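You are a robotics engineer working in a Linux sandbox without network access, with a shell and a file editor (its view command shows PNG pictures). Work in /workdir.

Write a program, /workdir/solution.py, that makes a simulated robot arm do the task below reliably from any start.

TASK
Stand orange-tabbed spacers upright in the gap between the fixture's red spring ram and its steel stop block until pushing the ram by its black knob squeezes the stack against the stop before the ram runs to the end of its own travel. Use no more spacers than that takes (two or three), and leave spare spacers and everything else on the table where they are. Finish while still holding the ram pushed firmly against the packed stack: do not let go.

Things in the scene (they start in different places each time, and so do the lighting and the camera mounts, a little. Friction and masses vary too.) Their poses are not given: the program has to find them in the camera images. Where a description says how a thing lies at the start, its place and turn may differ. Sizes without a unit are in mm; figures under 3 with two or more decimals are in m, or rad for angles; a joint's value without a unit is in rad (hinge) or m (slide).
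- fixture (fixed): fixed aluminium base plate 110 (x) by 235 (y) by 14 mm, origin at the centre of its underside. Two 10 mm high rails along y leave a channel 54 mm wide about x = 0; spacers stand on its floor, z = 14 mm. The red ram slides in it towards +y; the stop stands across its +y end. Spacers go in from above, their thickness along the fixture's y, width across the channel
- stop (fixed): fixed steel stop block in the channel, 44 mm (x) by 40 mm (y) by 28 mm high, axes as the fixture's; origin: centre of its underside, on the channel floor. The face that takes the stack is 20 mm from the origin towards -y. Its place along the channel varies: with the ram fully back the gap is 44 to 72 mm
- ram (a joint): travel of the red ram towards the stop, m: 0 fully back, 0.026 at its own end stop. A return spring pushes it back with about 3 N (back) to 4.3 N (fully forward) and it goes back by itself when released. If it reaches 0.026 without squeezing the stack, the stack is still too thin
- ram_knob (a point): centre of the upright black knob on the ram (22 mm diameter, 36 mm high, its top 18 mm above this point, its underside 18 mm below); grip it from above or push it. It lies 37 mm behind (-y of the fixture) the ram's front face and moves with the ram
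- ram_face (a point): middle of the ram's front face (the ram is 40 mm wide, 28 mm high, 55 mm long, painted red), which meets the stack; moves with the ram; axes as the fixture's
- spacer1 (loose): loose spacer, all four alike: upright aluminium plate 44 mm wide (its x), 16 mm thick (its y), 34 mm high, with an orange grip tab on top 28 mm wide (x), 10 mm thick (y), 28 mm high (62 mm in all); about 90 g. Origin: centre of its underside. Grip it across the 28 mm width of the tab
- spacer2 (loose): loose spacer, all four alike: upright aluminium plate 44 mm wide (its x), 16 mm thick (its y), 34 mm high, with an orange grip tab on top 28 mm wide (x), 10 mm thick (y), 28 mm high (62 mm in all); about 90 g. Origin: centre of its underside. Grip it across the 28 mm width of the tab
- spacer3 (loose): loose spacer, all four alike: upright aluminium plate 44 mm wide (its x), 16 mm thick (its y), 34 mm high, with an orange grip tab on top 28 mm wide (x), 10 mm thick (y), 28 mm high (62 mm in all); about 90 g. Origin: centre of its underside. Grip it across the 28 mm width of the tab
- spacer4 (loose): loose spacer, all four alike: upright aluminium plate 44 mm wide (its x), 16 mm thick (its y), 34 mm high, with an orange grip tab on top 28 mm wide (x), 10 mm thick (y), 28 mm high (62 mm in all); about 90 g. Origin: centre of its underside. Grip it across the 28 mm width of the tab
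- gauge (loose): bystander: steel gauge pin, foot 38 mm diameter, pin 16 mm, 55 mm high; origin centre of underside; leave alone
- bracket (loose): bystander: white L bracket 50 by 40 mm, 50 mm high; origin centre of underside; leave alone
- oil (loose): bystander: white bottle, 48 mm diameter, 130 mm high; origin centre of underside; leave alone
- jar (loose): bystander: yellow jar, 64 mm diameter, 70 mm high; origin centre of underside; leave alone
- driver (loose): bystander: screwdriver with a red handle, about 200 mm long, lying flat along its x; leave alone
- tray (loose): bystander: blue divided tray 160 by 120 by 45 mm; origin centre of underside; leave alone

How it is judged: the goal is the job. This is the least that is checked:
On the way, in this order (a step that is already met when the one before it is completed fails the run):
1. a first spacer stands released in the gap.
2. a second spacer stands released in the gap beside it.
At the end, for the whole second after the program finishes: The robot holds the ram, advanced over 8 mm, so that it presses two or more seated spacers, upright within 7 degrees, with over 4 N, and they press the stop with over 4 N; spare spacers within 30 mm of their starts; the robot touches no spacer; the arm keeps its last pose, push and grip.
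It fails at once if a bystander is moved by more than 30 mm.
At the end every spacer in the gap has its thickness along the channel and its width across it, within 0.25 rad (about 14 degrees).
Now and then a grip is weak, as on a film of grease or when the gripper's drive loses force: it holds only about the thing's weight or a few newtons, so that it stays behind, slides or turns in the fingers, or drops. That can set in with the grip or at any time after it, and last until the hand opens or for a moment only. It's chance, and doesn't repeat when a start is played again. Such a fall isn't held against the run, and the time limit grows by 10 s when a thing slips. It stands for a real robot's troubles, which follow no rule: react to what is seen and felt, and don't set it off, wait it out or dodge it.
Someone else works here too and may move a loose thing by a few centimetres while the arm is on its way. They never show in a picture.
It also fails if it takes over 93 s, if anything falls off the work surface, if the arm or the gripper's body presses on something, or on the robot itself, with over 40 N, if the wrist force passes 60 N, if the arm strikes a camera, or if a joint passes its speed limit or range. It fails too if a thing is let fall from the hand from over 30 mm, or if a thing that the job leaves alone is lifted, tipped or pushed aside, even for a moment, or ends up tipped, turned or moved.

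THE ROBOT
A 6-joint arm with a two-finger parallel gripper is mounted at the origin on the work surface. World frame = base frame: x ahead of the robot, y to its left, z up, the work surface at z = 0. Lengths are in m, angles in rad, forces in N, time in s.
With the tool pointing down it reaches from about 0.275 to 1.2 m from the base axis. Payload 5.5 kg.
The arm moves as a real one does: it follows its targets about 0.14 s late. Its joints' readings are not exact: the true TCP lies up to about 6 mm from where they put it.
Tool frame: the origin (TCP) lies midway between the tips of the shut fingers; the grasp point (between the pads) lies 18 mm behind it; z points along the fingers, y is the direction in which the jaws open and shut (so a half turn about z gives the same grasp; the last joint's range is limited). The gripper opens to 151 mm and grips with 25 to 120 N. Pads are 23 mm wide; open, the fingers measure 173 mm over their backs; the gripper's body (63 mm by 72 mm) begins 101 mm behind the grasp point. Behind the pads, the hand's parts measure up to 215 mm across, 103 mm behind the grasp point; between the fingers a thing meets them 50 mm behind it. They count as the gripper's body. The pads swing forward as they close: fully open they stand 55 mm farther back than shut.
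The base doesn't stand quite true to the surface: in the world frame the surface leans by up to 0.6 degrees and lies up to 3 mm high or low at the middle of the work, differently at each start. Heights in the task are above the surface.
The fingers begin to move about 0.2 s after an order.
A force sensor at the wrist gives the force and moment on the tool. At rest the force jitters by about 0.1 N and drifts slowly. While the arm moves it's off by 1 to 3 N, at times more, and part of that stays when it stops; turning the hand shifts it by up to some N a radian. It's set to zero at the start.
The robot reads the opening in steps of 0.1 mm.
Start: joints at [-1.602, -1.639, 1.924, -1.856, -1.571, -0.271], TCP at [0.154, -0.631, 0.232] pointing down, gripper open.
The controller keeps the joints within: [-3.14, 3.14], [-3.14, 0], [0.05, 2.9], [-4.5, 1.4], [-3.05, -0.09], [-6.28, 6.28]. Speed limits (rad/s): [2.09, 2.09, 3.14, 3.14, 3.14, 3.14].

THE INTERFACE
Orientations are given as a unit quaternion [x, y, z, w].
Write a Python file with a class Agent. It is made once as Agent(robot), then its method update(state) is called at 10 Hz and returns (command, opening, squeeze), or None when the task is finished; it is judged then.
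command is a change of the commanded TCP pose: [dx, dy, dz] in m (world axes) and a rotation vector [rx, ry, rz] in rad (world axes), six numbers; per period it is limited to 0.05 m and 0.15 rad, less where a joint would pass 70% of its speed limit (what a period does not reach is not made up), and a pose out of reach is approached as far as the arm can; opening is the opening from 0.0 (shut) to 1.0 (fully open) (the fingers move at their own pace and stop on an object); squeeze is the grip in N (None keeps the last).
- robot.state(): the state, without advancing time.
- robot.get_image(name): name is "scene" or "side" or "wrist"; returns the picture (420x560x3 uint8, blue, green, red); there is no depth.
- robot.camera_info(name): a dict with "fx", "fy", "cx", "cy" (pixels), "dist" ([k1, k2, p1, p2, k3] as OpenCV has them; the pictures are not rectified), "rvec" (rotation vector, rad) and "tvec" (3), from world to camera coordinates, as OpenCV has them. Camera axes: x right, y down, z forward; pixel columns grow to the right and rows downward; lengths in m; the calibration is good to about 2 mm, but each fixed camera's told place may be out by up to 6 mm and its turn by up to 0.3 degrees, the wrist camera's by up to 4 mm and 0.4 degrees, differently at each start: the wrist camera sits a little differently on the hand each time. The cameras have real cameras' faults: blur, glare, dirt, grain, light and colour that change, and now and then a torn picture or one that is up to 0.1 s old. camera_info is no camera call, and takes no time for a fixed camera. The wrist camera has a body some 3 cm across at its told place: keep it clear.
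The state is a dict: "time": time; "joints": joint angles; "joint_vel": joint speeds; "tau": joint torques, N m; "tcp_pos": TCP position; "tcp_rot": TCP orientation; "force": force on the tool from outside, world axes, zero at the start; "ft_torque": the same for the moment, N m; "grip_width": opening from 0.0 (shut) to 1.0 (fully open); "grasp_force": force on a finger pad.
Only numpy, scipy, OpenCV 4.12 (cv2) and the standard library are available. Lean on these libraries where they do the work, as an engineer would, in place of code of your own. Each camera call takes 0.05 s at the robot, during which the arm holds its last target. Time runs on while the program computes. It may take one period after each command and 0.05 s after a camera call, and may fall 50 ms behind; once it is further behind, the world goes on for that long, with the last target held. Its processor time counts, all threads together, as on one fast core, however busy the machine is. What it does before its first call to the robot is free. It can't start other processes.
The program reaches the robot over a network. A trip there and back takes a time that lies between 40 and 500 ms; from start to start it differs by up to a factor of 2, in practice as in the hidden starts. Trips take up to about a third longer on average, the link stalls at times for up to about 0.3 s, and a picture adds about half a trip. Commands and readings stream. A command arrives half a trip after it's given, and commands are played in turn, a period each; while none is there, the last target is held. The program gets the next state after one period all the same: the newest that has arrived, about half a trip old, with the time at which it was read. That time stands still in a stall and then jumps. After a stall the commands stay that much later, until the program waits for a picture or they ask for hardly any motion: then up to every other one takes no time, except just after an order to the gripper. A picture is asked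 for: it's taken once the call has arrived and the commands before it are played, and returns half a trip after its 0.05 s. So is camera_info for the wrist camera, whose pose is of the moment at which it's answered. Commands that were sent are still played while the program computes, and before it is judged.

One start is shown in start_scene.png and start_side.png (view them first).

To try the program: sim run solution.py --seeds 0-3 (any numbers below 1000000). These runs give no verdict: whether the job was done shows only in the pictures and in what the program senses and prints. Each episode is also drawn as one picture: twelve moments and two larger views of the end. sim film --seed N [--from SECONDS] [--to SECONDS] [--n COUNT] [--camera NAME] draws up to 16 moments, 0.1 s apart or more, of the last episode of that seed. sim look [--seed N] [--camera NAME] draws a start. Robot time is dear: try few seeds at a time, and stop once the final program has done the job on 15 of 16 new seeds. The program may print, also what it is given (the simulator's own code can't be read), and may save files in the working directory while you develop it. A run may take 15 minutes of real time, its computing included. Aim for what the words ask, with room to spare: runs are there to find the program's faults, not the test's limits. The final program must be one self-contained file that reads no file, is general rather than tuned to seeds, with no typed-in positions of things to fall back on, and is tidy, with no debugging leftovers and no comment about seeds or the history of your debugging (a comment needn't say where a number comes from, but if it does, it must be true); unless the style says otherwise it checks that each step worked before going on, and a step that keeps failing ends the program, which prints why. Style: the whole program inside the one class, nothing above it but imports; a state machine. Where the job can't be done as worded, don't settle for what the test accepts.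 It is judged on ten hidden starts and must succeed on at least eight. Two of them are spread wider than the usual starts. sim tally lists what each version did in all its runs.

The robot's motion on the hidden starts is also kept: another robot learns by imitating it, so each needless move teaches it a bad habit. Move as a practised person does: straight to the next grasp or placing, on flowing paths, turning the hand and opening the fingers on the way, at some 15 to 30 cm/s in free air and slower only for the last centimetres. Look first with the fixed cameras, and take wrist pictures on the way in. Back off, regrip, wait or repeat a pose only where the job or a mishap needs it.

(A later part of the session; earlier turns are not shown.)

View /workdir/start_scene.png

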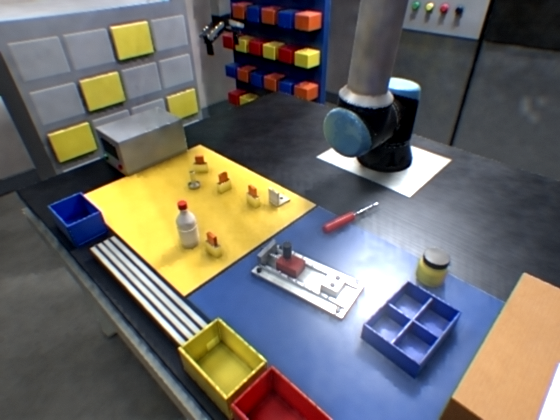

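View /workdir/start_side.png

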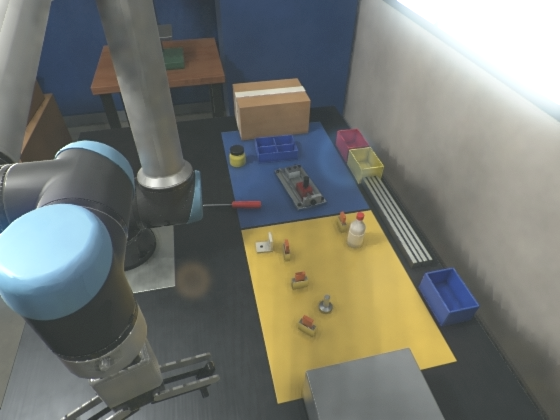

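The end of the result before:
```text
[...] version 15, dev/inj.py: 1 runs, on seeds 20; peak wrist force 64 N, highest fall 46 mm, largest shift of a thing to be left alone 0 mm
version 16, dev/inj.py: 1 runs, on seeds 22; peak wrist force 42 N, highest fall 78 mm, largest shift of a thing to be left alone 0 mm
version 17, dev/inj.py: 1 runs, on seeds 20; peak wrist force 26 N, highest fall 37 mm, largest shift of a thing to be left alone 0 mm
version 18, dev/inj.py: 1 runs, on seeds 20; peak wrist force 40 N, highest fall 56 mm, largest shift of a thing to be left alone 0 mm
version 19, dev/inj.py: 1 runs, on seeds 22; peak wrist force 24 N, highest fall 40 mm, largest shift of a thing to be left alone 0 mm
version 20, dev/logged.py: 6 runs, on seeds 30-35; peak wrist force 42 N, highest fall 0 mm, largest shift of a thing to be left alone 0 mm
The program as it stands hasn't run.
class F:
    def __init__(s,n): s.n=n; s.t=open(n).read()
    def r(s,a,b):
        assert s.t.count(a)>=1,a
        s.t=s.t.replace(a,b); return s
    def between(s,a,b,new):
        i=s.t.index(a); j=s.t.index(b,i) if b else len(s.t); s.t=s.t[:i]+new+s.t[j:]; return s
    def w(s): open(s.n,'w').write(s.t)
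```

```bash
cd /workdir; sed -n 284,545p solution.py
```

```bash
cd /workdir; sed -n 545,795p solution.py
```

```text
            spot = np.r_[lost[:2], self.fixture[2], 0, 0, self.target[5], 0]
            yield from self.fly(self.beside(spot, -back, height), height)
            found = self.locate_lost((yield from self.look()), lost)
            if found:
                break
        if not found:
            self.spacer = None
            return self.retry("the lost spacer is not in sight", "survey", 2)
        self.lying, self.spacer = found
        if self.spacer[3]:
            return "pick_fallen"
        self.spacer[5] = self.fixture[5] + self.wrap(self.spacer[5] - self.fixture[5], np.pi)
        seat = np.r_[self.local(self.fixture, self.spacer[:3]), 0, 0, self.spacer[5] - self.fixture[5], 0]
        wanted = self.needed() - len(self.stack) - 1
        room = seat[1] - self.RAM_FACE - (wanted + 0.5) * self.THICKNESS
        if self.in_gap(self.spacer) and abs(seat[0]) < 0.006 and abs(seat[5]) < 0.2 and (room > 0.007 or not wanted):
            self.stack.append(seat)
            self.spacer = None
            return "approach" if wanted else "take_knob"
        return "approach"

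    def pick_fallen(self):
        """Grip the tab of a spacer that lies or leans, with the hand tilted part of the way if there is room."""
        self.spacer[5] = self.fixture[5] + self.wrap(self.spacer[5] - self.fixture[5], 2 * np.pi)
        tab = np.r_[self.place(self.spacer, self.TAB), 0, 0, self.spacer[5], 0]
        gripped = False
        if np.hypot(*tab[:2]) > 0.30 and all(self.apart(tab, bottle) > 0.09 for bottle in self.tall):
            yield from self.fly(self.beside(tab, -0.03, max(0.05, 0.10 - tab[2])), 0.12)
            if self.locate_fallen((yield from self.look())):
                gripped = yield from self.grip_fallen()
        if gripped:
            return "stand_up"
        if self.in_gap(self.spacer) or "the fallen spacer was missed" not in self.troubles:
            return self.retry("the fallen spacer was missed", "find_lost")
        self.spacer = None
        return self.retry("the fallen spacer has to stay where it lies", "approach", 2)

    def grip_fallen(self):
        """Come down on the fallen spacer's tab by feel, keeping the tips off the table, and tell whether it is gripped."""
        width = 2 * self.lying.boxes[1][1][0]
        self.opening, self.squeeze = width + 0.016, self.FIRM_GRIP
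        goal = np.r_[self.place(self.spacer, [0, 0, 0.048]), max(self.spacer[3], -0.6), 0, self.spacer[5], 0]
        if self.leaning_risk(goal) > 0.2:
            goal[3] = 0
        lowest = self.fixture[2] / 2 + 0.005 - 0.008 * goal[3]
        goal[2] = max(goal[2] - self.fixture[2] / 2 - 0.006 * (not goal[3]), lowest)
        over, near = self.raised(goal, 0.08), self.raised(goal, 0.04 if self.on_fixture(goal, 0.04) else 0.012)
        touched = self.guard(4.0)
        if (yield from self.follow([over, near], 0.12, 0.02, touched, 0.006)) or (yield from self.creep(goal, 0.006, touched)):
            yield self.halt(0.003)
        if (yield from self.shut(width)):
            self.held = np.r_[0, self.local(self.target, self.spacer[:3])[1:], self.spacer[3] - goal[3], 0, 0, 0]
            return True
        yield from self.release()
        yield from self.follow([over], 0.12)
        return False

    def stand_up(self):
        """Stand the held spacer where it came from, with the hand leaning over clear table.
        If that takes more tilt than the hand has, lay it there turned so that it can be gripped at a tilt."""
        lay = abs(self.held[3]) > 1.15
        stands = [np.r_[self.home[:2], self.fixture[2], 0, 0, self.fixture[5] + turn, 0] for turn in np.pi / 8 * np.arange(-8, 8)]
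        stand = min(stands, key=lambda pose: 0.02 * abs(pose[5] - self.target[5]) + self.leaning_risk(
            np.r_[pose[:3], -0.6, pose[4:]] if lay else self.holding(pose)))
        if lay:
            stand = self.beside(stand, -0.031, self.lying.boxes[0][1][1])
            stand[3] = -np.pi / 2
        goal = self.holding(stand)
        rise, over = (np.r_[pose[:2], self.clear_height(goal, 0.15), 0, 0, pose[5:]] for pose in (self.target, goal))
        rise[3], self.unsure = self.target[3], True
        if not (yield from self.follow([rise, over, self.raised(goal, 0.08)], 0.2, 0.03, self.dropped)):
            yield from self.set_down(self.target, self.raised(goal, 0.016), goal)
        if self.dropped():
            return self.retry("the spacer slipped out of the fingers", "find_lost", 4)
        if not lay and self.gripped < 0.018:
            stand[5] += np.pi / 2
        yield from self.release()
        yield from self.follow([np.r_[self.target[:2], 0.10, self.target[3:]], np.r_[goal[:2], 0.11, 0, goal[4:]]], 0.15)
        self.spacer = stand
        return "pick_fallen" if lay else "approach"

    # ------------------------------------------------------------------ planning

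    def needed(self):
        """Three spacers when two would surely be too thin; in a close case the push decides."""
        return 3 if self.too_thin or self.fixture[6] - 2 * self.THICKNESS > self.RAM_TRAVEL + 0.0002 else 2

    def beside(self, pose, forward, up):
        """The level pose that lies forward (along its y) and up from a pose."""
        return np.r_[self.place(pose, [0, forward, up]), 0, 0, pose[5], 0]

    @staticmethod
    def raised(pose, height):
        return pose + np.array([0, 0, height, 0, 0, 0, 0])

    def holding(self, stand):
        """The hand's pose that has the held spacer at a pose."""
        pose = np.r_[stand[:3], stand[3] - self.held[3], 0, stand[5], 0]
        return np.r_[self.place(pose, -self.held[:3]), pose[3:]]

    def on_fixture(self, pose, margin=0.005):
        return bool(np.all(np.abs(self.local(self.fixture, pose[:3])[:2]) < np.add((0.055, 0.1175), margin)))

    def in_gap(self, pose):
        x, y, _ = self.local(self.fixture, pose[:3])
        return abs(x) < 0.035 and -0.005 < y - self.RAM_FACE < self.fixture[6] + 0.005

    @staticmethod
    def wrap(angle, period):
        return (angle + period / 2) % period - period / 2

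    def nearest_yaw(self, yaw):
        """Of a spacer's two equal yaws, the one that takes less turning from here to it and on to the fixture."""
        middle = self.fixture[5] + np.clip((self.target[5] - self.fixture[5]) / 2, -0.8, 0.8)
        return middle + self.wrap(yaw - middle, np.pi)

    def effort(self, spacer):
        """The length of the trip for a spacer, plus a penalty for whatever crowds the hand there."""
        trip = self.apart(spacer, self.target) + self.apart(spacer, self.fixture)
        trip += 0.1 * abs(self.nearest_yaw(spacer[5]) - self.fixture[5])
        crowd = [(other, (0.065, 0.040)) for other in self.loose if other is not spacer]
        crowd += [(bottle, (0.115, 0.075)) for bottle in self.tall]
        crowd += [(self.place(self.fixture, [x, -0.110, 0]), (0.065, 0.040)) for x in (-0.03, 0, 0.03)]
        for other, room in crowd:
            trip += 5 * max(0, 1 - np.linalg.norm(self.local(spacer, other[:3])[:2] / room))
        return trip

    def leaning_risk(self, hand):
        """How near a tilted hand comes to other things, and its wrist to the arm's base."""
        body = self.place(hand, np.outer([0.05, 0.10, 0.15, 0.20, 0.30], [0, 0, 1]))
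        tops = [np.r_[other[:2], 0.06] for other in self.loose] + self.tall + [self.place(self.fixture, [0, -0.05, 0.08])]
        risk = sum(10 * max(0, 0.12 - np.linalg.norm(body - top, axis=1).min()) for top in tops)
        return risk + 20 * max(0, 0.40 - np.hypot(*body[-1, :2]))

    def clear_height(self, goal, height):
        """The given height for the straight way to a goal, or more if that passes something tall."""
        line = goal[:2] - self.target[:2]
        for bottle in self.tall:
            along = (bottle[:2] - self.target[:2]) @ line / (line @ line + 1e-9)
            if 0 < along < 1 and self.apart(bottle, self.target[:2] + along * line) < 0.075:
                return max(height, 0.150 if self.held is None else 0.195)
        return height

    # ------------------------------------------------------------------ motion

    def hand_pose(self):
        turn = Rotation.from_quat(self.now["tcp_rot"]) * self.HAND_TO_TOOL.inv()
        pose = np.r_[self.now["tcp_pos"], turn.as_euler("xyz"), 0]
        near = -np.pi / 4 if self.target is None else self.target[5]
        pose[5] = near + self.wrap(pose[5] - near, 2 * np.pi)
        return pose

    def width(self):
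        return self.now["grip_width"] * self.STROKE

    def dropped(self):
        return self.width() < self.gripped - 0.004

    def weak(self):
        return self.now["grasp_force"] < 0.8 * self.squeeze

    def disturbed(self):
        """Even a brief slip leaves the grip's force changed."""
        return abs(self.now["grasp_force"] - self.grip_force) > 3.0

    def guard(self, limit):
        """A test for whether the force has, at any time it was asked, changed by more than a limit from now."""
        rest, tripped = self.now["force"].copy(), False

        def test():
            nonlocal tripped
            tripped = tripped or np.linalg.norm(self.now["force"] - rest) > limit
            return tripped

        return test

    def command(self, pose=None):
        """The command that takes the hand's target to a pose, or keeps it."""
        step = np.zeros(6)
        if pose is not None:
            turn = Rotation.from_euler("xyz", pose[3:6]) * Rotation.from_euler("xyz", self.target[3:6]).inv()
            step, self.target = np.r_[pose[:3] - self.target[:3], turn.as_rotvec()], pose.copy()
        return step, self.opening / self.STROKE, self.squeeze

    def fly(self, goal, height, stop=None):
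        """Move to a pose in an arc that clears the things on the way, turning the hand in mid-air."""
        start = self.target
        if self.apart(start, goal) < 0.08:
            over = np.r_[start[:2], max(start[2], goal[2]), start[3:]]
            return (yield from self.follow([over, goal], 0.2, 0.02, stop))
        height = self.clear_height(goal, height)
        rise, fall = start.copy(), goal.copy()
        rise[2] = max(start[2], height)
        fall[2] = max(goal[2], height, (start[2] + goal[2]) / 2)
        return (yield from self.follow([rise, fall, goal], 0.30, 0.06, stop))

    def follow(self, poses, speed, rounding=0.02, stop=None, final=0.0):
        """Move through poses with rounded corners and a smooth speed profile that ends at a final speed.
        Returns True if the stop test cut the move short."""
        knots = [self.target * self.SCALE]
        for pose in poses:
            if np.linalg.norm(pose * self.SCALE - knots[-1]) > 1e-4:
                knots.append(pose * self.SCALE)
        if len(knots) == 1:
            return False
        points, u = [knots[0]], np.linspace(0, 1, 16)[:, None]
        for before, corner, after in zip(knots, knots[1:], knots[2:]):
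            a, b = (corner + (end - corner) * min(rounding / np.linalg.norm(end - corner), 0.99 if outer else 0.49)
                    for end, outer in ((before, before is knots[0]), (after, after is knots[-1])))
            points.extend((1 - u) ** 2 * a + 2 * u * (1 - u) * corner + u ** 2 * b)
        points = np.array(points + [knots[-1]])
        path = interpolate.make_interp_spline(np.r_[0, np.linalg.norm(np.diff(points, axis=0), axis=1).cumsum()], points, 1)
        s = np.linspace(0, path.t[-1], 200)
        bend = np.linalg.norm(np.gradient(np.gradient(path(s), s, axis=0), s, axis=0), axis=1)
        # Squared speeds, held down by bends and then by what speeding up and braking allow.
        limit = np.minimum(speed ** 2, 1.2 / (ndimage.uniform_filter1d(bend, 7) + 1e-6))
        limit[[0, -1]] = 0, final ** 2
        limit = np.minimum(limit, 0.6 * s + 14 * s ** 2)   # start gently
        lead = s[:, None] - s
        pace = np.sqrt(np.min(limit + 2 * np.where(lead > 0, 0.7 * lead, -0.4 * lead), 1))
        times = np.r_[0, np.cumsum(2 * np.diff(s) / (pace[1:] + pace[:-1]))]
        for t in np.linspace(0, times[-1], int(np.ceil(times[-1] / self.PERIOD)) + 1)[1:]:
            if stop and stop():
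                return True
            yield from self.step_to(path(np.interp(t, times, s)) / self.SCALE)
        return False

    def creep(self, goal, speed, stop):
        """Edge towards a pose until the stop test holds."""
        count = max(1, round(np.linalg.norm(goal[:3] - self.target[:3]) / (speed * self.PERIOD)))
        for pose in np.linspace(self.target, goal, count + 1)[1:]:
            if stop():
                return True
            yield from self.step_to(pose)
        return stop()

    def step_to(self, pose):
        """One command, then a pause for as long as no fresh reading arrives."""
        read = self.now["time"]
        yield self.command(pose)
        while self.now["time"] == read:
            yield self.command()

    def set_down(self, above, near, goal):
        """Lower the held spacer by way of two poses until it is felt to stand: the last millimetres slowly,
        or everything below the second pose if the grip has been disturbed. Returns how far above the goal it stopped."""
        slow = 0.010 if self.squeeze == self.LIGHT_GRIP else 0.006
        just_above, bumped = self.raised(goal, 0.008), self.guard(6.0)

        def stopped():
            return self.dropped() or bumped()

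        if not self.unsure:
            self.unsure = yield from self.follow([above, near, just_above], 0.15, 0.02, lambda: stopped() or self.disturbed(), slow)
            if self.unsure:
                yield self.halt()
        way = [pose for pose in (above, near) if pose[2] < self.target[2] + 1e-3]
        if not stopped() and not (yield from self.follow(way, 0.12, 0.02, stopped, slow)):
            touched = self.guard(2.5)
            for pose in (just_above, self.raised(goal, -0.006)):
                if pose[2] < self.target[2] - 1e-3 and (yield from self.creep(pose, slow, lambda: stopped() or touched())):
                    break
```

```text
                    break
        yield self.halt()
        return self.target[2] - goal[2]

    def halt(self, lift=0.0):
        """The command that gives up whatever descent the arm has not yet made."""
        return self.command(self.raised(self.target, max(0, self.now["tcp_pos"][2] - self.target[2]) + lift))

    def settle(self):
        """Wait for the arm to catch up with its target; if it never does, adopt where it is."""
        for _ in range(15):
            if np.linalg.norm((self.hand_pose() - self.target) * self.SCALE) < 0.0012:
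                return
            yield self.command()
        self.target = self.hand_pose()

    def shut(self, width):
        """Shut the fingers and tell whether they stopped on something of a width; the pads give a little."""
        self.opening = 0.0
        start = self.width()
        for _ in range(20):
            before, read = self.width(), self.now["time"]
            yield self.command()
            if self.now["time"] > read and self.width() < start - 0.001 and before - self.width() < 0.0005:
                break
        self.gripped, self.grip_force, self.unsure = self.width(), self.now["grasp_force"], False
        return -0.007 < self.gripped - width < 0.003

    def release(self):
        self.opening, self.held = self.OPEN, None
        for _ in range(20):
            yield self.command()
            if self.width() > self.OPEN - 0.012:
                break

    # ------------------------------------------------------------------ cameras

    def fixed_view(self, name):
        """A fixed camera's view, shifted to agree with what is known of the fixture's place."""
        lens = self.robot.camera_info(name)
        turn = Rotation.from_rotvec(lens["rvec"]).as_matrix().T
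        eye = -turn @ lens["tvec"]
        if self.fixture is not None:
            eye += self.fixture[:3] - self.seen_from[name]
        return self.make_view(self.robot.get_image(name), lens, turn, eye)

    def read_mount(self):
        lens = self.robot.camera_info("wrist")
        turn, hand = Rotation.from_rotvec(lens["rvec"]).inv(), self.hand_pose()
        self.mount = SimpleNamespace(lens=lens, turn=(Rotation.from_euler("xyz", hand[3:6]).inv() * turn).as_matrix(),
                                     eye=self.local(hand, -turn.apply(lens["tvec"])), shift=np.zeros(3))

    def look(self):
        """A wrist view, taken once the arm has come to rest."""
        yield from self.settle()
        return self.wrist_view()

    def wrist_view(self):
        """The wrist camera's view in the hand's frame."""
        picture = self.robot.get_image("wrist")
        self.now = self.robot.state()
        view = self.make_view(picture, self.mount.lens, self.mount.turn, self.mount.eye)
        if self.width() > self.OPEN - 0.002 and len(self.pad_fits) < 3:
            self.calibrate(view)
        view.eye = view.eye + self.mount.shift
        return view

    def pads(self):
        """Both pads as boxes in the hand's frame. They swing back as on 80 mm links when they open,
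        and their tips look 2 mm narrower in front than the pads are."""
        inner = self.width() / 2
        tip = 0.080 - np.sqrt(0.080 ** 2 - inner ** 2)
        return [((x, -0.0115, tip), (x + 0.010, 0.0095, tip + 0.040), False, False) for x in (inner, -inner - 0.010)]

    def links(self):
        """Solids that enclose the hand behind its pads."""
        inner = self.width() / 2
        return [self.corners((-0.05, -0.02, 0.110), (0.05, 0.020, 0.2))] + [
            np.array([(side * x, y, z) for y in (-0.018, 0.018)
                      for x, z in ((inner + 0.009, 0.045), (inner + 0.047, 0.045), (0.006, 0.125), (0.045, 0.125))])
            for side in (-1, 1)]

    def calibrate(self, view):
        """Correct the wrist camera's place by where it sees the pads."""
        shape, view = self.outline(self.pads(), [], 0.002), self.masked(view, self.links())
        pose, _ = self.search([view], shape, np.zeros(7), [0], 0.008, 0.001)
        pose, share = self.refine([view], shape, pose, (0.002, 0.002, 0, 0, 0, 0, 0), (2.0, 1.5))
        if share > 0.3:
            self.pad_fits.append(pose[:3])
            self.mount.shift = -np.median(self.pad_fits, 0)

    def past_hand(self, view, solids=()):
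        """The view with the hand, and any other solids in its frame, masked out."""
        pads = [self.corners(np.subtract(low, 0.001), np.add(high, 0.001)) for low, high, _, _ in self.pads()]
        return self.masked(view, [*pads, *self.links(), *solids])

    def in_world(self, view):
        hand = self.hand_pose()
        turn = Rotation.from_euler("xyz", hand[3:6]).as_matrix() @ view.turn
        return SimpleNamespace(**{**vars(view), "turn": turn, "eye": self.place(hand, view.eye)})

    def in_frame(self, view, pose):
        """A world view in the frame of a pose."""
        turn = Rotation.from_euler("xyz", pose[3:6]).as_matrix().T @ view.turn
        return SimpleNamespace(**{**vars(view), "turn": turn, "eye": self.local(pose, view.eye)})

    def spacer_solids(self, pose, margin=0.001):
        return [self.place(pose, self.corners(np.subtract(low, margin), np.add(high, margin)))
                for low, high, _, _ in self.spacer_shape.boxes]

    def locate_spacer(self, view, guess):
        """The pose of the standing spacer at or near a guess, or None."""
        view = self.in_world(self.past_hand(view))
        pose, (score,) = self.search([view], self.spacer_shape, guess, guess[5] + np.arange(-0.3, 0.31, 0.1), 0.018, 0.0015)
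        if score < 0.5:
            for place, redness in self.spots([view], 0.004, guess[2] + 0.055, 0)[:10]:
                if self.apart(place, guess) < 0.09 and redness.max() < 0.85:
                    fit, (rival,) = self.search([view], self.spacer_shape, np.r_[place[:2], guess[2:]],
                                                guess[5] + np.arange(-np.pi / 2, np.pi / 2, 0.13), 0.009, 0.0015)
                    if rival - self.apart(fit, guess) > score:
                        pose, score = fit, rival - self.apart(fit, guess)
        pose, share = self.refine([view], self.spacer_shape, pose, (0.005, 0.005, 0, 0, 0, 0.1, 0), (2.0, 1.5, 1.5))
        return pose if score > 0.38 and share > 0.4 else None

    def locate_held(self, wrist, scene):
        """Measure how the spacer sits in the fingers: the jaws centre it, but it may have slid or swung.
        The wrist camera looks almost along it, so the scene camera has to help. Tells whether it was made out."""
        views = [self.past_hand(wrist), self.past_hand(self.in_frame(scene, self.hand_pose()))]
        shifts = np.array([(0, y, z) for y in np.arange(-8, 9, 1.5) for z in np.arange(-22, 7, 2)]) * 1e-3
        best, pose = 0.45, None
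        for swing in sorted(0.07 * np.arange(-11, 12), key=abs):
            swung = self.about(self.held, self.TAB, self.held[3:6] + [swing, 0, 0])
            scores = np.mean([self.match(view, self.spacer_shape, swung, shifts) for view in views], 0)
            scores -= np.abs(shifts) @ [0, 6, 2]
            swung[:3] += shifts[scores.argmax()]
            fit, share = self.refine(views, self.spacer_shape, swung, (0, 0.002, 0.002, 0.03, 0, 0, 0), (2.0, 1.5, 1.5))
            merit = 0.75 * share + 0.25 * scores.max() - 0.08 * abs(swing)
            if merit > best:
                best, pose = merit, fit
            if not swing and best > 0.52 and not self.disturbed() and not self.unsure:
                break
        if pose is not None:
            self.held = pose
        return pose is not None

    def past_held(self, view):
        return self.in_world(self.past_hand(view, [] if self.held is None else self.spacer_solids(self.held, 0.002)))

    def locate_fixture(self, view, least):
        """Measure the fixture and its gap; fails unless the given share of its outline is found."""
        view = self.masked(self.past_held(view), [self.place(self.fixture, solid) for spacer in self.stack
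                                                  for solid in self.spacer_solids(spacer, 0.003)])
        pose = self.fixture.copy()
        if not self.gaps:
            pose, _ = self.search([view], self.frame_shape, pose, pose[5] + np.arange(-0.04, 0.05, 0.02), 0.018, 0.0015)
            pose, _ = self.refine([view], self.frame_shape, pose, (0.005, 0.005, 0.005, 0, 0, 0.03, 0), (4.0, 3.0))
            pose[6] = self.find_gap([view], [pose])
        pose, share = self.refine([view], self.fixture_shape, pose, (0.003, 0.003, 0.003, 0.006, 0.006, 0.02, 0.002))
        if share < least:
            return False
        self.gaps.append(pose[6])
        self.fixture = np.r_[pose[:6], np.mean(self.gaps)]
        return True

    def locate_stack(self, view):
        """Measure the spacer that went into the gap last, and tell whether it is seen standing there."""
        if not self.stack:
            return False
        view = self.in_frame(self.past_held(view), self.fixture)
        pose, (score,) = self.search([view], self.spacer_shape, self.stack[-1], [self.stack[-1][5]], 0.006, 0.001, pull=20)
        if score < 0.3:
            return False
        self.stack[-1], _ = self.refine([view], self.spacer_shape, pose, (0.002, 0.002, 0, 0, 0, 0.05, 0), (1.5, 1.5))
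        return True

    def locate_lost(self, view, near):
        """The shape and pose of a spacer that stands, leans or lies near a place, or None."""
        view = self.masked(self.in_world(self.past_hand(view)), [
            self.place(self.fixture, self.spacer_solids(spacer, 0.002)[1]) for spacer in self.stack] + [
            self.spacer_solids(np.r_[other[:2], self.fixture[2], other[3:]], 0.008)[1] for other in self.loose])
        places = [place for place, redness in self.spots([view], 0.004, 0.03, 0)[:12]
                  if self.apart(place, near) < 0.2 and 0.3 < redness.max() < 0.78]
        best, found = 0.52, None
        for place in places[:5]:
            close = self.on_fixture(place, 0.04)
            rests = [(self.spacer_shape, 0.0), (self.spacer_shape, np.pi / 2), (self.turned_shape, np.pi / 2)]
            rests += [(self.spacer_shape, tilt) for tilt in (0.3, 0.6, 0.9, 1.2) if close]
            for (shape, tilt), support in itertools.product(rests, (0, self.FLOOR, 0.042) if close else (0,)):
                height = self.fixture[2] + support + self.TAB[2] * np.cos(tilt) + shape.boxes[0][1][1] * np.sin(tilt)
                tab = self.on_level(view, self.project(view, place), height)
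                pose = self.about(np.r_[tab - self.TAB, np.zeros(4)], self.TAB, [-tilt, 0, 0])
                yaws = np.arange(0, 2 * np.pi if tilt else np.pi, 0.17)
                pose, (score,) = self.search([view], shape, pose, yaws, 0.010, 0.002, pivot=self.TAB)
                plate = self.place(pose, self.TAB / 3)
                if score > 0.3 and self.on_fixture(plate, 0.03 if support else -0.02) == (support > 0):
                    pose, share = self.refine([view], shape, pose, (0.003, 0.003, 0, 0, 0, 0.1, 0), (2.0, 1.5, 1.5))
                    merit = 0.6 * share + 0.4 * self.match(view, shape, pose, np.zeros((1, 3)))[0]
                    if merit > best:
                        best, found = merit, (shape, pose)
            if best > 0.62:
                break
        return found

    def locate_fallen(self, view):
        """Measure the fallen spacer again from close by, and tell whether it was made out."""
        view = self.in_world(self.past_hand(view))
        yaws = self.spacer[5] + np.arange(-0.2, 0.21, 0.1)
        pose, (score,) = self.search([view], self.lying, self.spacer, yaws, 0.010, 0.001, pivot=self.TAB)
        propped = self.on_fixture(pose, 0.03)
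        self.spacer, share = self.refine([view], self.lying, pose, (0.004, 0.004, 0.005 * propped, 0.15 * propped, 0, 0.1, 0))
        return score > 0.35 and share > 0.5

    # ------------------------------------------------------------------ finding things

    def build_shapes(self):
        """Shapes as the cameras see them, a little under size where their edges are bevelled."""
        face, floor, top = self.RAM_FACE, self.FLOOR, self.FLOOR + 0.028
        frame = [((-0.0546, -0.1166, 0), (0.0546, 0.1166, floor), False, False),
                 ((-0.020, face - 0.055, floor), (0.020, face, top - 0.001), True, False),
                 ((-0.035, -0.1166, floor), (0.035, -0.103, 0.052), False, False)]
        stop = [((-0.0216, face + 0.0003, floor), (0.0216, face + 0.0397, top), False, True)]
        bolts = [((x, y, floor + 0.004), 0.006, False) for x in (-0.0446, 0.0446) for y in (-0.1014, 0.1014)]
        stop_bolts = [((x, face + 0.024, top + 0.002), 0.006, True) for x in (-0.012, 0.012)]
        self.frame_shape = self.outline(frame, bolts, 0.010)
        self.stop_shape = self.outline(stop, stop_bolts, 0.004)
        self.fixture_shape = self.outline(frame + stop, bolts + stop_bolts, 0.004)
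        self.spacer_shape, self.turned_shape = (
            self.outline([((-x, -y, 0), (x, y, 0.034), False, False), ((-u, -v, 0.034), (u, v, 0.062), True, False)], [], 0.003)
            for x, y, u, v in ((0.0216, 0.0077, 0.0137, 0.0048), (0.0077, 0.0216, 0.0048, 0.0137)))

    def spots(self, views, size, height, slack):
        """The places at a given height that in every view are redder than their surroundings,
        strongest first, each with its redness in the views."""
        cell = 0.004
        x, y = np.meshgrid(np.arange(0.2, 1.0, cell), np.arange(-0.7, 0.7, cell))
        grid = np.dstack([x, y, np.full(x.shape, height)])
        reach = np.ones((2 * round(slack / cell) + 1,) * 2)
        score, redness = 1.0, []
        for view in views:
            pixels = self.project(view, grid)
            distance = np.linalg.norm(grid - view.eye, axis=2)[self.sample(view.hidden, pixels, 1) == 0].mean()
            near, far = (cv2.GaussianBlur(view.redness, (0, 0), k * size * view.matrix[0, 0] / distance) for k in (1, 3))
            score = score * cv2.dilate(self.sample((near - far) * (view.hidden == 0), pixels), reach).clip(0)
            redness.append(cv2.dilate(self.sample(view.redness, pixels), np.ones((7, 7))))
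        score = cv2.GaussianBlur(score, (0, 0), 1.0)
        peaks = (score == cv2.dilate(score, np.ones((9, 9)))) & (score > 0)
        order = np.argsort(-score[peaks])
        return list(zip(grid[peaks][order], np.dstack(redness)[peaks][order]))

    def find_fixture(self, views):
        """Find the fixture around its red ram, and shift the views to agree on it."""
```

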